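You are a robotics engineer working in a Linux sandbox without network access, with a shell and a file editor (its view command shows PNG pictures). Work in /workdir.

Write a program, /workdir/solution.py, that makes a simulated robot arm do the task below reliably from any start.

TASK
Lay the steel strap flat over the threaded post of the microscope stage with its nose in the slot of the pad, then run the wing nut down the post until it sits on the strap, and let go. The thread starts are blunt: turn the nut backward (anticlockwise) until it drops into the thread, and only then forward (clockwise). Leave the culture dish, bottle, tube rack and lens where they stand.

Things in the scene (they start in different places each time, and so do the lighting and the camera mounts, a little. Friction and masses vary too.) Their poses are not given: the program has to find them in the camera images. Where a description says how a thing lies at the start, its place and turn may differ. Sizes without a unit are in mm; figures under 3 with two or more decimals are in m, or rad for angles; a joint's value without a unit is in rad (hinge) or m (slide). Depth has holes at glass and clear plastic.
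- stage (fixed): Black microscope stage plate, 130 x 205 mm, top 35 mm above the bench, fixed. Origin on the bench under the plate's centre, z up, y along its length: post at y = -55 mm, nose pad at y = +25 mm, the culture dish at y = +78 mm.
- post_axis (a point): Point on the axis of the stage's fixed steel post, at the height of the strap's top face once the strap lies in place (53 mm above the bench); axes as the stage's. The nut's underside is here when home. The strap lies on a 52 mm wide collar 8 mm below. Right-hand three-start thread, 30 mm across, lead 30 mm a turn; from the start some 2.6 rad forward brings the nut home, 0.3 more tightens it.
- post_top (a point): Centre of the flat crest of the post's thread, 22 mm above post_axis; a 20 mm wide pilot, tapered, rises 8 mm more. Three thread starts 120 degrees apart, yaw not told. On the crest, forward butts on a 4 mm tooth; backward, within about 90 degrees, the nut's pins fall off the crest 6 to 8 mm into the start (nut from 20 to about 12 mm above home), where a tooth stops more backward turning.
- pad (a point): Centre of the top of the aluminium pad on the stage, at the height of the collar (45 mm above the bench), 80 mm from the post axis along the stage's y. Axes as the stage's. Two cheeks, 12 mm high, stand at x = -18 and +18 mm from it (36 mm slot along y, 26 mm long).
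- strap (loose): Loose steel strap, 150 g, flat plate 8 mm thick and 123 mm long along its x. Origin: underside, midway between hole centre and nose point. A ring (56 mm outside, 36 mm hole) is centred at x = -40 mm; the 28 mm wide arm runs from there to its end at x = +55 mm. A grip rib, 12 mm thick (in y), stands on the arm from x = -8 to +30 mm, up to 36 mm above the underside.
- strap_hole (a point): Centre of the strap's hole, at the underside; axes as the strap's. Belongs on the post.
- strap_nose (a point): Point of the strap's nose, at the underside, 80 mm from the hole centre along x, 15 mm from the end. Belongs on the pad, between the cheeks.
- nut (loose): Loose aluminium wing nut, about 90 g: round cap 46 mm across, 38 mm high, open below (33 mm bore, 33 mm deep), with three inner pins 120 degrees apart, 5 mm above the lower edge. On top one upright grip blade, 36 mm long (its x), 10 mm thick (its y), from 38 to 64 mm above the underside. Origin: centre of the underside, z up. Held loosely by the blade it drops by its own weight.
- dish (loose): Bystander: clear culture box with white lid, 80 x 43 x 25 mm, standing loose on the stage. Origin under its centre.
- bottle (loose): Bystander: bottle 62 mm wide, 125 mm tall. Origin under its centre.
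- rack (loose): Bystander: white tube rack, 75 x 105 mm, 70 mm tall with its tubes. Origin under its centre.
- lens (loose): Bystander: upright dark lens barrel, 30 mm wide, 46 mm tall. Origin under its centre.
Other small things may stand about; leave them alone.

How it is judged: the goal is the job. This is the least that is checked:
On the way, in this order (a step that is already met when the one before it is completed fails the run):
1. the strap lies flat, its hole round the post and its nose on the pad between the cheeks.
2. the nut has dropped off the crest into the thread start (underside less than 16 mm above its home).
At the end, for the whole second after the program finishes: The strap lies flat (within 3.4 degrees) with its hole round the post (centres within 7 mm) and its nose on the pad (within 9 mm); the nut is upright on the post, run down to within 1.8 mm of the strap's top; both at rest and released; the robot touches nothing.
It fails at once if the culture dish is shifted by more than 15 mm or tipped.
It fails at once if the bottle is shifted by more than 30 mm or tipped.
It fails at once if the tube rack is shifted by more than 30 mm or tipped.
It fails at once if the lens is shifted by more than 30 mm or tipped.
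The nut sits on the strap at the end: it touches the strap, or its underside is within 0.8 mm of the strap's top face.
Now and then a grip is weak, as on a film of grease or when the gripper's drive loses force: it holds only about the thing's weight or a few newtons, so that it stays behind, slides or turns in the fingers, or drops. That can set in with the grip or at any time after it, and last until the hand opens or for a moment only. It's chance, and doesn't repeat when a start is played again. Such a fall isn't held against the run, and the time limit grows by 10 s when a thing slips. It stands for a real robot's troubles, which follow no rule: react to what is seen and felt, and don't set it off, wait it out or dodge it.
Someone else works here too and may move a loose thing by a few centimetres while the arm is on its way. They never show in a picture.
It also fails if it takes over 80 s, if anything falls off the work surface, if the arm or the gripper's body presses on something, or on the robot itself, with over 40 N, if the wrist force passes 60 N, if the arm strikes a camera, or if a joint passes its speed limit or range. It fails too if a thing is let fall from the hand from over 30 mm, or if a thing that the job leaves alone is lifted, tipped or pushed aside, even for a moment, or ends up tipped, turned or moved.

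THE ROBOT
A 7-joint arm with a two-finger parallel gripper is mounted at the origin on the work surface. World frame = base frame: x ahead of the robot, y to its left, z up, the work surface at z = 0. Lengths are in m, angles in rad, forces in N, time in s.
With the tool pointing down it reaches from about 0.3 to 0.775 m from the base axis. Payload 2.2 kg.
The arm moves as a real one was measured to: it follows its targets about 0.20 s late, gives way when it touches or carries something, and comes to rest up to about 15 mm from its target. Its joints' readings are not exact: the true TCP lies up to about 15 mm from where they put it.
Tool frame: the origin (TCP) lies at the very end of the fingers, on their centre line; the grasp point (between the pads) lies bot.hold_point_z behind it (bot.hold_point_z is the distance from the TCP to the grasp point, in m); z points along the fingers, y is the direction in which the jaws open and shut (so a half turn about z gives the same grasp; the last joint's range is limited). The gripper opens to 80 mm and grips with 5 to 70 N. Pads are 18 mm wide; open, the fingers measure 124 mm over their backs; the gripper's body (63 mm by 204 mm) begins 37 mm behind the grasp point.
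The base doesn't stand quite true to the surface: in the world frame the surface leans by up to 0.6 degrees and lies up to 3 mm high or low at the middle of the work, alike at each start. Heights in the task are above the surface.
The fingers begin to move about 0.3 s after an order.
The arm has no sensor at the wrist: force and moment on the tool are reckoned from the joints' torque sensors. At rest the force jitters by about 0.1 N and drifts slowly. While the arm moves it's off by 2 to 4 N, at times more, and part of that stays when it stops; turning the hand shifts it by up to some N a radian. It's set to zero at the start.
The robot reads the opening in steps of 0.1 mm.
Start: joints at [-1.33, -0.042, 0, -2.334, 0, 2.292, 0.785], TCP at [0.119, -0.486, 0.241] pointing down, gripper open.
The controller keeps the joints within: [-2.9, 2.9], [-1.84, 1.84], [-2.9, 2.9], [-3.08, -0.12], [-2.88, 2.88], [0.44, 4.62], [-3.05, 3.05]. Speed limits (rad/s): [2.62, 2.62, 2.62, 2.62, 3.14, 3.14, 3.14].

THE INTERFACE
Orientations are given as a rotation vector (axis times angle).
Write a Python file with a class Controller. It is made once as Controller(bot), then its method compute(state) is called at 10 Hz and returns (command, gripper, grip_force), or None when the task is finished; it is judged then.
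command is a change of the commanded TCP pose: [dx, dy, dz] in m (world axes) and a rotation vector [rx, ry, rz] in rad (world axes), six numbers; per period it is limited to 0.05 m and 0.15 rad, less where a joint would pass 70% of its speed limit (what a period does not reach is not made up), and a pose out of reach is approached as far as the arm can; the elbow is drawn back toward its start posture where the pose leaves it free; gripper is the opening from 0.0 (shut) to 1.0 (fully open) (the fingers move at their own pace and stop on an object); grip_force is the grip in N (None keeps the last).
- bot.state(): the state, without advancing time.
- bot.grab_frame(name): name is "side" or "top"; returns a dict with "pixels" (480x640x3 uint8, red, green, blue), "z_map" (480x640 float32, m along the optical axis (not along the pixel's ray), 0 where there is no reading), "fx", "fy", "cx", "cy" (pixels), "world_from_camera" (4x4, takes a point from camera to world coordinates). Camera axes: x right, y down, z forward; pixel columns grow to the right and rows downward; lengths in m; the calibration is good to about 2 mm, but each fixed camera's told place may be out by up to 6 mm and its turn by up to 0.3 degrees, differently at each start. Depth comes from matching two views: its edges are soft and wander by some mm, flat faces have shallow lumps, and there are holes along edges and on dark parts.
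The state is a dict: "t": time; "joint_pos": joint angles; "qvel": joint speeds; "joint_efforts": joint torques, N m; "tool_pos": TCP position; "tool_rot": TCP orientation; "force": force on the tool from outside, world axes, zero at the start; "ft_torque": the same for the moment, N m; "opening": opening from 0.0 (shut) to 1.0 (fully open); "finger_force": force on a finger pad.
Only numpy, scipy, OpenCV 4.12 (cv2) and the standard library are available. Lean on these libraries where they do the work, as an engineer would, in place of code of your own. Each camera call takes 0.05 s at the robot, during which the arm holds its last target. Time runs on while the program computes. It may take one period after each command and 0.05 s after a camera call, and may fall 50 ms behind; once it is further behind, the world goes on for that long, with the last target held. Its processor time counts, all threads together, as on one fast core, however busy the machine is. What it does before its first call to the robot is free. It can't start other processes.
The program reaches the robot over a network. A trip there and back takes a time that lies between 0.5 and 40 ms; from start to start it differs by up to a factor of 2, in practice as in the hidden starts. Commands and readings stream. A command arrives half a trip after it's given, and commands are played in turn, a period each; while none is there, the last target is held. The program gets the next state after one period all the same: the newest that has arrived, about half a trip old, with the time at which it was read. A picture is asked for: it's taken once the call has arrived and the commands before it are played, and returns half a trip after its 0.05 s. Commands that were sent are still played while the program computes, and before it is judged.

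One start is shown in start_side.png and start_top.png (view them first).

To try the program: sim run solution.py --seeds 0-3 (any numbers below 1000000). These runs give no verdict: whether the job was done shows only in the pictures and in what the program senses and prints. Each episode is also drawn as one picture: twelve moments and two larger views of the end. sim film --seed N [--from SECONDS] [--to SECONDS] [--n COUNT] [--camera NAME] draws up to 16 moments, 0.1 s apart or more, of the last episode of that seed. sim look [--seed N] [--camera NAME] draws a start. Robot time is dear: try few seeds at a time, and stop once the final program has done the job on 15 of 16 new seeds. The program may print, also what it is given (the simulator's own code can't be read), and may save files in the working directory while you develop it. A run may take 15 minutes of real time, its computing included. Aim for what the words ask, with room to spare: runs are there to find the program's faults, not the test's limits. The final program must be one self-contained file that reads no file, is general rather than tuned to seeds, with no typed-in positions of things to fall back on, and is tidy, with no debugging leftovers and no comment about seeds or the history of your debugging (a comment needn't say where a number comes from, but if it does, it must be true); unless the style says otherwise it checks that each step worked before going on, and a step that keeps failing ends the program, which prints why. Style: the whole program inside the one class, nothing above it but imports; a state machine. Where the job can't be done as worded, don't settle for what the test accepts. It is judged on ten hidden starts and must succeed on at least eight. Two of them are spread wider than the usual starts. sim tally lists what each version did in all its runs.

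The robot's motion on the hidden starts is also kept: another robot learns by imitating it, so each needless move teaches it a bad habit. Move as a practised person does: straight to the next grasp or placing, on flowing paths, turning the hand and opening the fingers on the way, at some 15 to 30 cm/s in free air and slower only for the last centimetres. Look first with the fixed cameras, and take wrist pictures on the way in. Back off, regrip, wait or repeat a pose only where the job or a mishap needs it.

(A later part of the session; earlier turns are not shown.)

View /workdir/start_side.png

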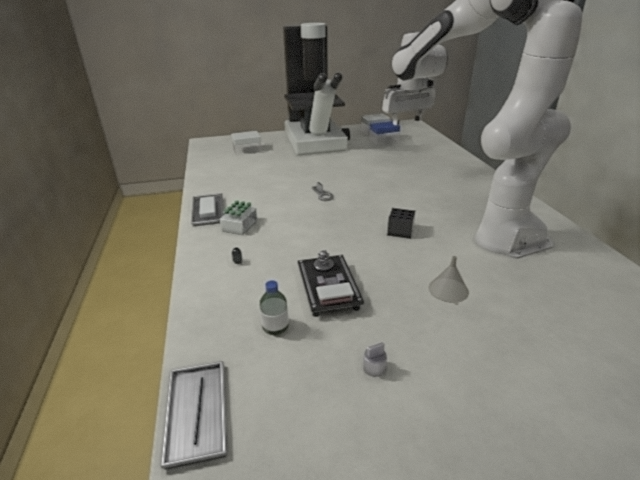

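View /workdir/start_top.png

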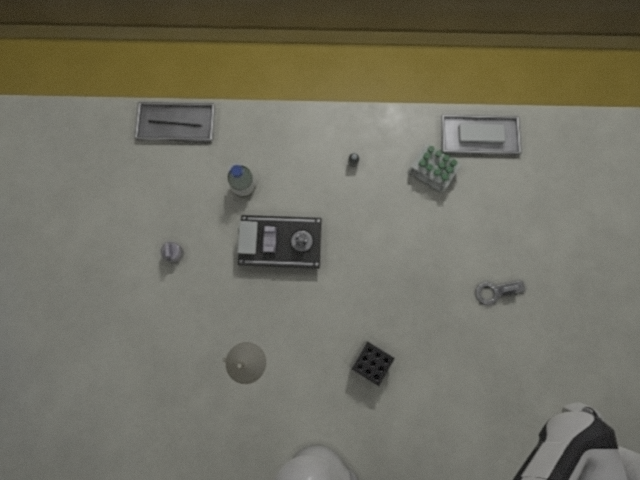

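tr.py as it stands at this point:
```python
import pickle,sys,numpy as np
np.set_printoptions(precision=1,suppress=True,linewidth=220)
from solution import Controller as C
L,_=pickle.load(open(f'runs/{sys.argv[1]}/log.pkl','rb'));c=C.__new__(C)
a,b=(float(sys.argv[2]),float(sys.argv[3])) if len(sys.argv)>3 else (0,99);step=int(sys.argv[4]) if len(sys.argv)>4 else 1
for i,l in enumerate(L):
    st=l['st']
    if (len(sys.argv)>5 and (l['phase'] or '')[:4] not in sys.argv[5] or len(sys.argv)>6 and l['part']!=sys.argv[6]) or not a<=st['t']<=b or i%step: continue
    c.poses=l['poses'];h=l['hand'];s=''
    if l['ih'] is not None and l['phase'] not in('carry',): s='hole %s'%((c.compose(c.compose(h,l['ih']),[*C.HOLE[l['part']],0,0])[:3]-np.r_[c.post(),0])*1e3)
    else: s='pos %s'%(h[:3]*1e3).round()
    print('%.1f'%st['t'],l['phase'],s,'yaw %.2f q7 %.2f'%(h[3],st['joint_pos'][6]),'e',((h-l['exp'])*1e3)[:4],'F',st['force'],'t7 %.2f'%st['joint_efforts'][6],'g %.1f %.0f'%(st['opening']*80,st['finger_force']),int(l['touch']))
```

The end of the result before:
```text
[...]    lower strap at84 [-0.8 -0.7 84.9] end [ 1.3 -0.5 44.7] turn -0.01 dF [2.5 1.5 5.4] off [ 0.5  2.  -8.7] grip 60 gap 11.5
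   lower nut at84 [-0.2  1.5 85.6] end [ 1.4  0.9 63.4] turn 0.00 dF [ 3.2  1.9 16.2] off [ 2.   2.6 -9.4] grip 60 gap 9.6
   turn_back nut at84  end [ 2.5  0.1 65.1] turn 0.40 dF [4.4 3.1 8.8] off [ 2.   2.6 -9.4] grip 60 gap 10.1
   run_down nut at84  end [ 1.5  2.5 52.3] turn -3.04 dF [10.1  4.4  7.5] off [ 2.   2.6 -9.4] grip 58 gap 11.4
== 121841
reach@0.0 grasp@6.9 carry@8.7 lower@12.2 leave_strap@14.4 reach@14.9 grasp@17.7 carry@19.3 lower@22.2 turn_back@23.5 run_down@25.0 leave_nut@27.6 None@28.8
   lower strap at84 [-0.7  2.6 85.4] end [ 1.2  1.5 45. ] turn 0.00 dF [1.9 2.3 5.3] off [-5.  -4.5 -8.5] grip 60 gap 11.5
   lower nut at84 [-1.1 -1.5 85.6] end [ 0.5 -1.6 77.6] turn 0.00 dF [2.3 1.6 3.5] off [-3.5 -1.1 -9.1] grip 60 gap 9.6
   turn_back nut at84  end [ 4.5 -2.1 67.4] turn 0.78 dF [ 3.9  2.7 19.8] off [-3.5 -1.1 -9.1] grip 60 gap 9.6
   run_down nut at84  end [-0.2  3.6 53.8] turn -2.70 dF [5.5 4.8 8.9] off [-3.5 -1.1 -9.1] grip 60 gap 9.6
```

View /workdir/pics/film_19_1.png

```bash
cd /workdir; python3 tr.py 119117 20.8 24.3; echo; python3 tr.py 121841 22.6 25.2;echo; python3 tr.py 121759 21.2 23.4; echo; python3 tr.py 121759 24.8 26.2; python3 tr.py 121235 0 7.5 3
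```

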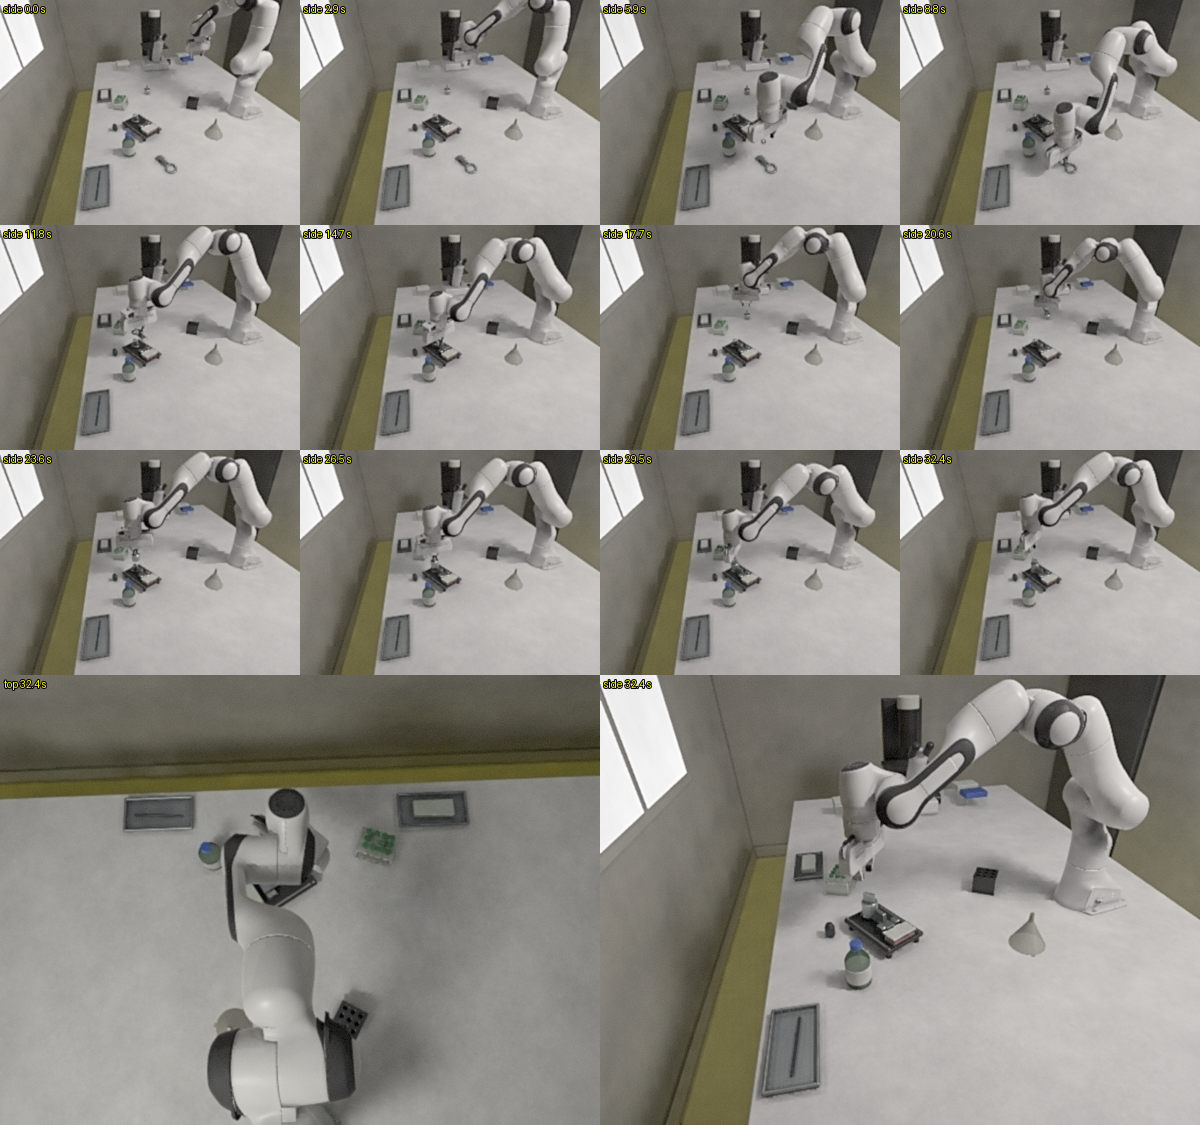

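```text
20.9 lower hole [ 0.7  2.2 89.3] yaw 1.17 q7 -0.66 e [ 0.7  1.9 -1.   2.8] F [ -8.2 -13.6  -1. ] t7 0.98 g 9.4 60 0
21.0 lower hole [ 0.8  2.3 85.8] yaw 1.18 q7 -0.66 e [ 0.8  2.1 -1.1  4.4] F [ -8.4 -13.6  -1.1] t7 1.06 g 9.4 60 0
21.1 lower hole [ 0.6  2.  82.4] yaw 1.18 q7 -0.66 e [ 0.6  2.  -1.1  5. ] F [ -8.3 -13.8  -1.1] t7 1.12 g 9.4 60 0
21.2 lower hole [ 0.3  1.7 78.9] yaw 1.18 q7 -0.66 e [ 0.3  1.7 -1.1  5.3] F [ -8.7 -13.5  -0.7] t7 1.19 g 9.4 60 0
21.3 lower hole [ 0.3  1.4 75.8] yaw 1.18 q7 -0.65 e [ 0.3  1.4 -0.7  5.4] F [ -9.3 -11.6   8.1] t7 1.19 g 9.4 60 1
21.4 lower hole [ 0.9  1.4 75.8] yaw 1.18 q7 -0.65 e [0.9 1.4 2.8 4.5] F [ -9.8 -12.8   4.2] t7 1.21 g 9.4 60 1
21.5 turn_back hole [ 1.1  1.3 75.7] yaw 1.17 q7 -0.65 e [1.1 1.3 6.2 0. ] F [-10.  -12.5   5.2] t7 1.19 g 9.4 60 1
21.6 turn_back hole [ 1.5  1.3 75.7] yaw 1.17 q7 -0.65 e [ 1.5  1.2  9.7 -1.3] F [-10.  -12.6   6.5] t7 1.18 g 9.4 60 1
21.7 turn_back hole [ 1.9  1.2 76. ] yaw 1.18 q7 -0.65 e [  1.3   0.6   7.1 -14.5] F [ -9.5 -13.6  -0.3] t7 0.35 g 9.4 60 1
21.8 turn_back hole [ 1.9  1.1 75.9] yaw 1.21 q7 -0.67 e [  1.1   0.3   5.7 -28.3] F [ -7.9 -13.2   2.8] t7 0.26 g 9.4 60 1
21.9 turn_back hole [ 1.9  0.8 75.7] yaw 1.26 q7 -0.72 e [  0.8  -0.    4.5 -29.2] F [ -8.3 -14.    2.5] t7 0.42 g 9.4 60 1
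22.0 turn_back hole [ 1.7  0.7 75.3] yaw 1.33 q7 -0.78 e [  0.4  -0.3   3.8 -26.9] F [ -8.5 -14.2   0.1] t7 0.47 g 9.4 60 1
22.1 turn_back hole [ 1.1  0.6 73.9] yaw 1.40 q7 -0.84 e [ -0.2  -0.3   2.3 -24.3] F [ -7.3 -14.9  -0.4] t7 0.48 g 9.4 60 1
22.2 turn_back hole [ 0.9  0.6 72. ] yaw 1.47 q7 -0.91 e [ -0.6  -0.3   0.6 -23.1] F [ -7.4 -15.8   2.9] t7 0.50 g 9.4 60 1
22.3 turn_back hole [ 1.5  0.5 72.1] yaw 1.54 q7 -0.97 e [ -0.   -0.4   1.4 -22.5] F [ -7.  -15.1   0.7] t7 0.47 g 9.4 60 1
22.4 turn_back hole [ 1.6  0.5 72. ] yaw 1.61 q7 -1.04 e [  0.2  -0.3   2.7 -22.3] F [ -5.6 -15.    1.4] t7 0.42 g 9.4 60 1
22.5 turn_back hole [ 1.5  0.4 72. ] yaw 1.68 q7 -1.10 e [  0.   -0.3   3.3 -22.2] F [ -5.6 -15.8   1. ] t7 0.44 g 9.4 60 1
22.6 turn_back hole [ 1.4  0.4 72. ] yaw 1.75 q7 -1.17 e [ -0.1  -0.3   3.7 -22. ] F [ -4.8 -16.6   1. ] t7 0.49 g 9.4 60 1
22.7 turn_back hole [ 1.5  0.2 72. ] yaw 1.82 q7 -1.23 e [ -0.   -0.4   3.8 -22. ] F [ -4.4 -17.1   0.4] t7 0.50 g 9.4 60 1
22.8 turn_back hole [ 1.7  0.1 72.1] yaw 1.89 q7 -1.30 e [  0.1  -0.5   3.9 -22. ] F [ -3.1 -16.8   0.6] t7 0.47 g 9.4 60 1
22.9 turn_back hole [ 1.8 -0.1 72. ] yaw 1.96 q7 -1.36 e [  0.2  -0.6   4.  -22.1] F [ -3.1 -15.3   1.6] t7 0.38 g 9.4 60 1
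23.0 turn_back hole [ 1.7 -0.2 72. ] yaw 2.03 q7 -1.43 e [  0.1  -0.6   4.  -22.2] F [ -3.2 -17.    2. ] t7 0.46 g 9.4 60 1
23.1 turn_back hole [ 1.7 -0.3 72. ] yaw 2.10 q7 -1.49 e [ -0.   -0.6   4.  -22.3] F [ -2.4 -18.1   2.3] t7 0.50 g 9.4 60 1
23.2 turn_back hole [ 1.6 -0.4 72. ] yaw 2.17 q7 -1.56 e [ -0.1  -0.6   4.  -22.3] F [ -2.9 -16.8   0.9] t7 0.41 g 9.4 60 1
23.3 turn_back hole [ 1.6 -0.4 71.9] yaw 2.24 q7 -1.63 e [ -0.2  -0.5   3.9 -22.2] F [ -2.7 -16.5   1.3] t7 0.36 g 9.4 60 1
23.4 turn_back hole [ 1.6 -0.5 71.9] yaw 2.31 q7 -1.69 e [ -0.3  -0.5   3.9 -22.4] F [ -1.8 -16.2   1.5] t7 0.36 g 9.4 60 1
23.5 turn_back hole [ 1.4 -0.6 71.7] yaw 2.38 q7 -1.76 e [ -0.4  -0.5   3.7 -22.2] F [ -0.6 -15.5   1.3] t7 0.32 g 9.4 60 1
23.6 turn_back hole [ 1.3 -1.  70.9] yaw 2.45 q7 -1.83 e [ -0.6  -0.9   2.9 -21.9] F [  1.3 -17.2  -0.2] t7 0.40 g 9.4 60 1
23.7 run_down hole [ 1.1 -1.1 69.6] yaw 2.52 q7 -1.90 e [-0.7 -0.9  1.8  0. ] F [  0.4 -16.7  -0.6] t7 0.33 g 9.4 60 1
23.8 run_down hole [ 0.7 -0.6 67.5] yaw 2.59 q7 -1.96 e [-1.  -0.4  0.2 69.9] F [  2.3 -16.3  -1.7] t7 0.32 g 9.4 60 1
23.9 run_down hole [-0.1 -0.6 65.4] yaw 2.61 q7 -1.99 e [ -1.2   0.   -1.1 111.6] F [  2.7 -15.5  -2.3] t7 1.37 g 9.4 60 1
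24.0 run_down hole [-0.6 -1.2 63.7] yaw 2.55 q7 -1.93 e [-1.5 -0.3 -1.3 98.1] F [  2.2 -15.2  -2.5] t7 1.16 g 9.4 60 1
24.1 run_down hole [-0.3 -1.7 62.9] yaw 2.45 q7 -1.84 e [-1.1 -0.9 -0.3 69.7] F [  2.2 -16.5  -2.2] t7 1.10 g 9.4 60 1
24.2 run_down hole [-0.1 -1.8 62.4] yaw 2.34 q7 -1.74 e [-0.7 -1.   1.  57.4] F [  1.5 -16.6  -0. ] t7 1.16 g 9.4 60 1
24.3 run_down hole [ 0.3 -1.4 61.9] yaw 2.21 q7 -1.62 e [-0.1 -0.6  1.7 49.6] F [  0.7 -17.   -0. ] t7 1.17 g 9.4 60 1

22.7 lower hole [-2.9  0.7 96.5] yaw 1.36 q7 -0.56 e [-1.6 -0.7 -0.5  0.8] F [-3.3 -2.9 -1.6] t7 -0.32 g 9.6 60 0
22.8 lower hole [-1.5 -1.2 93.3] yaw 1.36 q7 -0.56 e [-0.8 -1.9 -0.5 -0.7] F [-2.3 -2.5 -1.9] t7 -0.21 g 9.6 60 0
22.9 lower hole [-1.2 -1.9 89.4] yaw 1.36 q7 -0.56 e [-0.8 -2.2 -0.9 -1.5] F [-2.6 -2.2 -1.9] t7 0.02 g 9.6 60 0
23.0 lower hole [-1.1 -1.5 85.6] yaw 1.36 q7 -0.56 e [-0.9 -1.6 -1.4 -0.1] F [-1.6 -2.5 -1.8] t7 0.11 g 9.6 60 0
23.1 lower hole [-1.  -0.8 82.1] yaw 1.36 q7 -0.56 e [-0.8 -0.7 -1.4  1.3] F [-1.3 -2.3 -1.9] t7 -0.14 g 9.6 60 0
23.2 lower hole [-0.5 -0.7 79.7] yaw 1.36 q7 -0.56 e [-0.5 -0.6 -0.3  1.1] F [-2.3 -1.6  1.6] t7 -0.30 g 9.6 60 1
23.3 lower hole [ 0.1 -1.1 79.6] yaw 1.36 q7 -0.56 e [ 0.2 -1.   3.1  0.5] F [-2.  -1.4  1.5] t7 -0.16 g 9.6 60 1
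23.4 lower hole [ 0.5 -1.6 77.6] yaw 1.36 q7 -0.56 e [ 0.5 -1.5  4.6  0.3] F [-1.2 -2.7 -1.7] t7 -0.04 g 9.6 60 1
23.5 turn_back hole [ 0.6 -2.  72.9] yaw 1.36 q7 -0.56 e [ 0.6 -1.8  3.4  0. ] F [-6.3 -2.5 16.8] t7 -0.15 g 9.6 60 1
23.6 turn_back hole [ 1.6 -1.9 73.1] yaw 1.36 q7 -0.56 e [ 1.6 -1.6  7.1  0.5] F [-2.9 -2.3  3.5] t7 -0.30 g 9.6 60 1
23.7 turn_back hole [ 2.  -2.  73.4] yaw 1.37 q7 -0.57 e [  1.7  -0.8   5.9 -10.6] F [-2.8 -1.5 -1.2] t7 -0.43 g 9.6 60 1
23.8 turn_back hole [ 2.3 -2.7 73.5] yaw 1.40 q7 -0.60 e [  1.7  -1.    5.2 -22.7] F [-3.2 -2.  -2.1] t7 -0.35 g 9.6 60 1
23.9 turn_back hole [ 2.5 -2.8 73.3] yaw 1.45 q7 -0.66 e [  1.8  -0.9   4.5 -25.3] F [-3.9 -2.1  0.8] t7 -0.32 g 9.6 60 1
24.0 turn_back hole [ 3.1 -2.8 73.3] yaw 1.52 q7 -0.72 e [  2.1  -0.7   4.1 -24.4] F [-3.9 -1.8  0.8] t7 -0.28 g 9.6 60 1
24.1 turn_back hole [ 3.4 -2.9 73.3] yaw 1.59 q7 -0.79 e [  2.2  -0.6   4.1 -24.3] F [-3.3 -2.1  0.7] t7 -0.28 g 9.6 60 1
24.2 turn_back hole [ 3.7 -2.8 73.3] yaw 1.65 q7 -0.85 e [  2.3  -0.5   4.1 -25.8] F [-4.4 -2.3  0. ] t7 -0.22 g 9.6 60 1
24.3 turn_back hole [ 4.  -3.1 73.2] yaw 1.72 q7 -0.92 e [  2.3  -0.7   3.9 -27.9] F [-3.9 -1.7 -0.3] t7 -0.22 g 9.6 60 1
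24.4 turn_back hole [ 4.4 -3.1 73.1] yaw 1.79 q7 -0.99 e [  2.5  -0.8   3.8 -29. ] F [-4.  -1.2  0.2] t7 -0.22 g 9.6 60 1
24.5 turn_back hole [ 4.7 -2.8 72.9] yaw 1.86 q7 -1.06 e [  2.5  -0.4   3.6 -28.7] F [-3.  -3.4 -0.8] t7 -0.24 g 9.6 60 1
24.6 turn_back hole [ 4.9 -2.6 72.3] yaw 1.93 q7 -1.13 e [  2.5  -0.2   3.1 -27.2] F [-2.9 -3.3 -0.8] t7 -0.21 g 9.6 60 1
24.7 turn_back hole [ 4.9 -2.5 71.1] yaw 2.00 q7 -1.20 e [  2.1   0.1   2.1 -25.6] F [-2.5 -2.9 -2. ] t7 -0.22 g 9.6 60 1
24.8 turn_back hole [ 4.7 -2.2 69.3] yaw 2.07 q7 -1.26 e [  1.6   0.4   0.6 -24.7] F [-2.8 -3.9 -3. ] t7 -0.21 g 9.6 60 1
24.9 turn_back hole [ 4.5 -2.1 67.4] yaw 2.14 q7 -1.33 e [  1.2   0.5  -0.4 -24.3] F [-2.4 -3.3 -3. ] t7 -0.22 g 9.6 60 1
25.0 run_down hole [ 4.2 -2.3 65.7] yaw 2.21 q7 -1.40 e [ 0.7  0.2 -0.9  0. ] F [-2.3 -2.4 -2.5] t7 -0.24 g 9.6 60 1
25.1 run_down hole [ 5.2 -2.7 65.6] yaw 2.28 q7 -1.46 e [ 1.5 -0.2  0.6 69.4] F [-2.5 -1.9  0.3] t7 -0.26 g 9.6 60 1
25.2 run_down hole [ 5.3 -2.6 65.7] yaw 2.31 q7 -1.49 e [  1.4  -0.1   2.4 117.3] F [-3.  -0.9  1.6] t7 0.73 g 9.6 60 1

21.2 lower hole [ 1.3  1.6 78.2] yaw 1.27 q7 -0.62 e [1.3 1.5 5.2 1.4] F [-3.   2.3 -0.8] t7 -0.07 g 9.6 60 1
21.4 lower hole [ 1.3  1.2 74.3] yaw 1.27 q7 -0.62 e [1.3 1.2 4.8 1. ] F [-2.3  2.1 -1.3] t7 0.18 g 9.6 60 1
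21.4 lower hole [ 1.3  1.1 68.5] yaw 1.27 q7 -0.62 e [1.3 1.  2.5 1. ] F [-2.2  2.1 -1.6] t7 0.17 g 9.6 60 1
21.6 lower hole [ 1.4  0.9 63.4] yaw 1.27 q7 -0.62 e [1.4 0.9 0.9 0.9] F [-5.4  2.1 13.9] t7 0.08 g 9.6 60 1
21.6 turn_back hole [ 1.8  0.7 63.6] yaw 1.26 q7 -0.62 e [1.8 0.6 4.6 0. ] F [-4.4  1.9  5.9] t7 0.04 g 9.6 60 1
21.8 turn_back hole [ 1.9  0.7 63.6] yaw 1.26 q7 -0.62 e [ 1.9  0.6  8.1 -0.3] F [-4.7  2.2  6.2] t7 -0.00 g 9.6 60 1
21.9 turn_back hole [ 2.6  1.  64.1] yaw 1.27 q7 -0.62 e [  1.6   0.5   6.6 -12.6] F [-4.3  1.2 -0.2] t7 -0.46 g 9.6 60 1
21.9 turn_back hole [ 2.9  1.  64.2] yaw 1.30 q7 -0.66 e [  1.5   0.4   5.6 -22.6] F [-4.7  0.5  5.2] t7 -0.48 g 9.6 60 1
22.1 turn_back hole [ 2.9  1.1 64.2] yaw 1.36 q7 -0.71 e [  1.3   0.4   4.8 -23. ] F [-7.7 -0.1  6.7] t7 -0.49 g 9.6 60 1
22.1 turn_back hole [ 3.   1.  64.5] yaw 1.42 q7 -0.77 e [  1.1   0.3   4.8 -21.6] F [-8.6  1.4  8.6] t7 -0.39 g 9.6 60 1
22.2 turn_back hole [ 2.7  0.8 64.7] yaw 1.49 q7 -0.83 e [  0.7   0.1   4.8 -20.3] F [-8.7  1.2  8.1] t7 -0.36 g 9.6 60 1
22.4 turn_back hole [ 2.5 -0.1 64.9] yaw 1.56 q7 -0.89 e [  0.3  -0.8   4.7 -23.4] F [-6.6  1.1  4.2] t7 -0.74 g 9.6 60 1
22.4 turn_back hole [ 2.5  0.  65. ] yaw 1.61 q7 -0.94 e [  0.2  -0.8   4.5 -40.1] F [-7.  -0.3  3.1] t7 -1.53 g 9.7 62 1
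22.6 turn_back hole [ 2.5  0.1 65.1] yaw 1.66 q7 -0.99 e [  0.2  -0.7   4.4 -56.2] F [-6.2 -1.   3.9] t7 -1.58 g 10.1 63 1
22.6 run_down hole [ 2.7  0.1 65.3] yaw 1.72 q7 -1.05 e [ 0.4 -0.7  4.4  0. ] F [-7.2 -0.3  4.2] t7 -2.03 g 10.6 69 1
22.8 run_down hole [ 2.8  0.4 65.5] yaw 1.78 q7 -1.11 e [ 0.5 -0.4  4.5 61.5] F [-5.5 -0.8  3.6] t7 -2.09 g 11.4 72 1
22.9 run_down hole [ 2.8  0.3 65.5] yaw 1.79 q7 -1.11 e [ 0.3 -0.3  4.4 87.7] F [-5.9  0.8  3.2] t7 -1.01 g 11.4 72 1
22.9 run_down hole [ 2.8  0.2 65.5] yaw 1.73 q7 -1.06 e [ 0.2 -0.3  4.2 71.6] F [-5.3  1.4  4.3] t7 -0.65 g 10.8 63 1
23.1 run_down hole [ 2.9  0.2 65.5] yaw 1.64 q7 -0.97 e [ 0.2 -0.3  4.1 51.4] F [-8.6  1.1  7.4] t7 -0.03 g 10.0 58 1
23.1 run_down hole [ 2.7  0.4 65.1] yaw 1.53 q7 -0.87 e [-0.  -0.1  3.6 45. ] F [-5.   0.3  3.5] t7 0.42 g 9.7 58 1
23.2 run_down hole [ 2.7  1.3 64.6] yaw 1.41 q7 -0.75 e [-0.1  0.7  3.1 38.9] F [-3.7  2.   1.6] t7 0.44 g 9.7 58 1
23.4 run_down hole [ 2.6  2.1 63.9] yaw 1.28 q7 -0.64 e [-0.3  1.6  2.7 35.3] F [-3.9  1.9  0.9] t7 0.42 g 9.6 59 1

24.9 run_down hole [ 1.8  2.2 54.4] yaw -0.67 q7 1.19 e [-0.7  0.2  2.1 29.2] F [ 0.2 -1.4  2.1] t7 0.34 g 9.6 59 1
24.9 run_down hole [ 1.7  2.4 53.8] yaw -0.79 q7 1.31 e [-0.7  0.3  2.2 25.3] F [ 1.5 -1.7  1.9] t7 0.42 g 9.6 59 1
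25.1 run_down hole [ 1.6  2.4 53.4] yaw -0.90 q7 1.41 e [-0.7  0.3  2.4 20.4] F [ 0.9 -1.5  0.1] t7 0.35 g 9.6 59 1
25.1 run_down hole [ 1.5  2.5 52.8] yaw -0.99 q7 1.50 e [-0.7  0.3  2.4 16.4] F [ 1.6 -1.   0.7] t7 0.36 g 9.6 59 1
25.2 run_down hole [ 1.4  2.5 52.5] yaw -1.06 q7 1.58 e [-0.7  0.4  2.6 15. ] F [ 1.3 -1.  -0.1] t7 0.35 g 9.6 59 1
25.4 run_down hole [ 1.4  2.4 52.3] yaw -1.13 q7 1.64 e [-0.6  0.3  2.9 17.4] F [ 0.8 -1.3  0.4] t7 0.39 g 9.6 59 1
25.4 run_down hole [ 1.5  2.4 52.3] yaw -1.19 q7 1.71 e [-0.5  0.3  3.3 18.9] F [-0.1 -1.4  1. ] t7 0.40 g 9.6 59 1
25.6 run_down hole [ 1.5  2.5 52.3] yaw -1.25 q7 1.77 e [-0.4  0.3  3.7 18.2] F [-0.2 -2.   3. ] t7 0.45 g 9.6 59 1
25.6 run_down hole [ 1.5  2.5 52.3] yaw -1.32 q7 1.83 e [-0.3  0.3  3.9 17.9] F [-0.  -2.1  2.3] t7 0.48 g 9.6 59 1
25.8 leave_nut hole [ 1.6  2.5 52.2] yaw -1.37 q7 1.89 e [-0.1  0.2  3.9 18.8] F [-0.1 -2.9  2.3] t7 0.52 g 9.6 59 1
25.9 leave_nut hole [ 1.9  2.2 52.3] yaw -1.43 q7 1.95 e [ 0.2 -0.   3.9 19.8] F [ 0.4 -3.7  2. ] t7 0.55 g 9.6 59 1
25.9 leave_nut hole [ 2.1  2.1 52.3] yaw -1.45 q7 1.96 e [  0.4  -0.2   2.  -32.2] F [ 0.2 -3.6  1.2] t7 -0.58 g 9.6 59 1
26.1 leave_nut hole [ 2.3  2.3 52.2] yaw -1.42 q7 1.94 e [  0.6  -0.2   0.9 -26.7] F [-0.6 -2.6  5.5] t7 -0.26 g 9.6 59 1
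26.1 leave_nut hole [ 2.6  3.3 51.7] yaw -1.41 q7 1.93 e [  0.9   0.7  -0.  -21.6] F [ 0.7 -2.   0.6] t7 -0.25 g 13.6 0 1
0.0 reach pos [ 119. -486.  241.] yaw -1.33 q7 0.79 e [0. 0. 0. 0.] F [0. 0. 0.] t7 -0.03 g 80.0 0 0
1.6 reach pos [ 124. -485.  241.] yaw -1.32 q7 0.79 e [-1.6  0.7  0.1  3.3] F [-0.5  0.2 -0.3] t7 0.51 g 80.0 0 0
1.9 reach pos [ 172. -477.  243.] yaw -1.31 q7 0.87 e [0.5 1.9 2.1 3.3] F [ 0.2 -0.3  0.3] t7 0.44 g 56.9 0 0
2.2 reach pos [ 241. -458.  239.] yaw -1.29 q7 0.99 e [1.7 3.3 0.9 4.5] F [ 0.1  0.  -1.6] t7 0.44 g 40.1 0 0
2.5 reach pos [ 312. -429.  235.] yaw -1.27 q7 1.12 e [2.6 4.4 0.3 6.8] F [-0.5  1.4 -0.9] t7 0.35 g 40.0 0 0
2.8 reach pos [ 377. -389.  229.] yaw -1.24 q7 1.25 e [1.3 4.7 0.4 8.2] F [ 0.2  2.1 -0.9] t7 0.44 g 40.0 0 0
3.1 reach pos [ 438. -340.  220.] yaw -1.22 q7 1.39 e [-0.2  4.8  0.8  8.1] F [-0.2  1.3 -0.1] t7 0.41 g 40.0 0 0
3.4 reach pos [ 492. -281.  210.] yaw -1.20 q7 1.52 e [-1.2  4.6  0.8  7.9] F [0.1 0.6 0.8] t7 0.42 g 40.0 0 0
3.7 reach pos [ 538. -213.  199.] yaw -1.18 q7 1.66 e [-2.   4.1  0.7  7.5] F [ 1.   1.2 -2. ] t7 0.51 g 40.0 0 0
4.0 reach pos [ 575. -138.  187.] yaw -1.16 q7 1.79 e [-2.7  3.6  0.6  7.3] F [ 0.6  1.4 -0.7] t7 0.48 g 40.0 0 0
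4.3 reach pos [601. -57. 177.] yaw -1.14 q7 1.92 e [-3.2  3.1  0.4  6.9] F [0.9 1.9 0.1] t7 0.48 g 40.0 0 0
4.6 reach pos [616.  30. 168.] yaw -1.12 q7 2.05 e [-3.5  3.1  0.3  7. ] F [1.2 1.1 0.5] t7 0.48 g 40.0 0 0
4.9 reach pos [618. 120. 162.] yaw -1.09 q7 2.18 e [-3.3  3.8 -0.1  7.3] F [1.5 1.5 0.8] t7 0.54 g 40.0 0 0
5.2 reach pos [608. 211. 157.] yaw -1.07 q7 2.30 e [-2.7  4.  -0.7  7. ] F [2.3 2.5 0.8] t7 0.65 g 40.0 0 0
5.5 reach pos [585. 295. 155.] yaw -1.06 q7 2.41 e [-3.5  3.4 -0.7  4. ] F [ 1.2  1.8 -0.2] t7 0.53 g 40.0 0 0
5.8 reach pos [571. 335. 155.] yaw -1.05 q7 2.47 e [-2.8  1.1  1.3  3.2] F [1.3 1.6 1. ] t7 0.51 g 40.0 0 0
6.1 reach pos [568. 336. 135.] yaw -1.04 q7 2.47 e [-2.4 -4.   1.3  7. ] F [1.3 2.4 0.3] t7 0.39 g 40.0 0 0
6.4 reach pos [568. 337. 108.] yaw -1.04 q7 2.47 e [-2.4 -4.2 -2.2  4.4] F [-0.5  2.6 -0.1] t7 -0.37 g 40.0 0 0
7.0 grasp pos [558. 343.  87.] yaw -1.06 q7 2.46 e [-0.3 -2.9  0.6 -7.7] F [2.7 2.7 0.6] t7 0.05 g 40.0 0 0
7.3 grasp pos [563. 341.  79.] yaw -1.05 q7 2.45 e [-1.3 -2.7  4.  -3. ] F [1.  2.3 1.9] t7 -0.28 g 40.0 0 0
```

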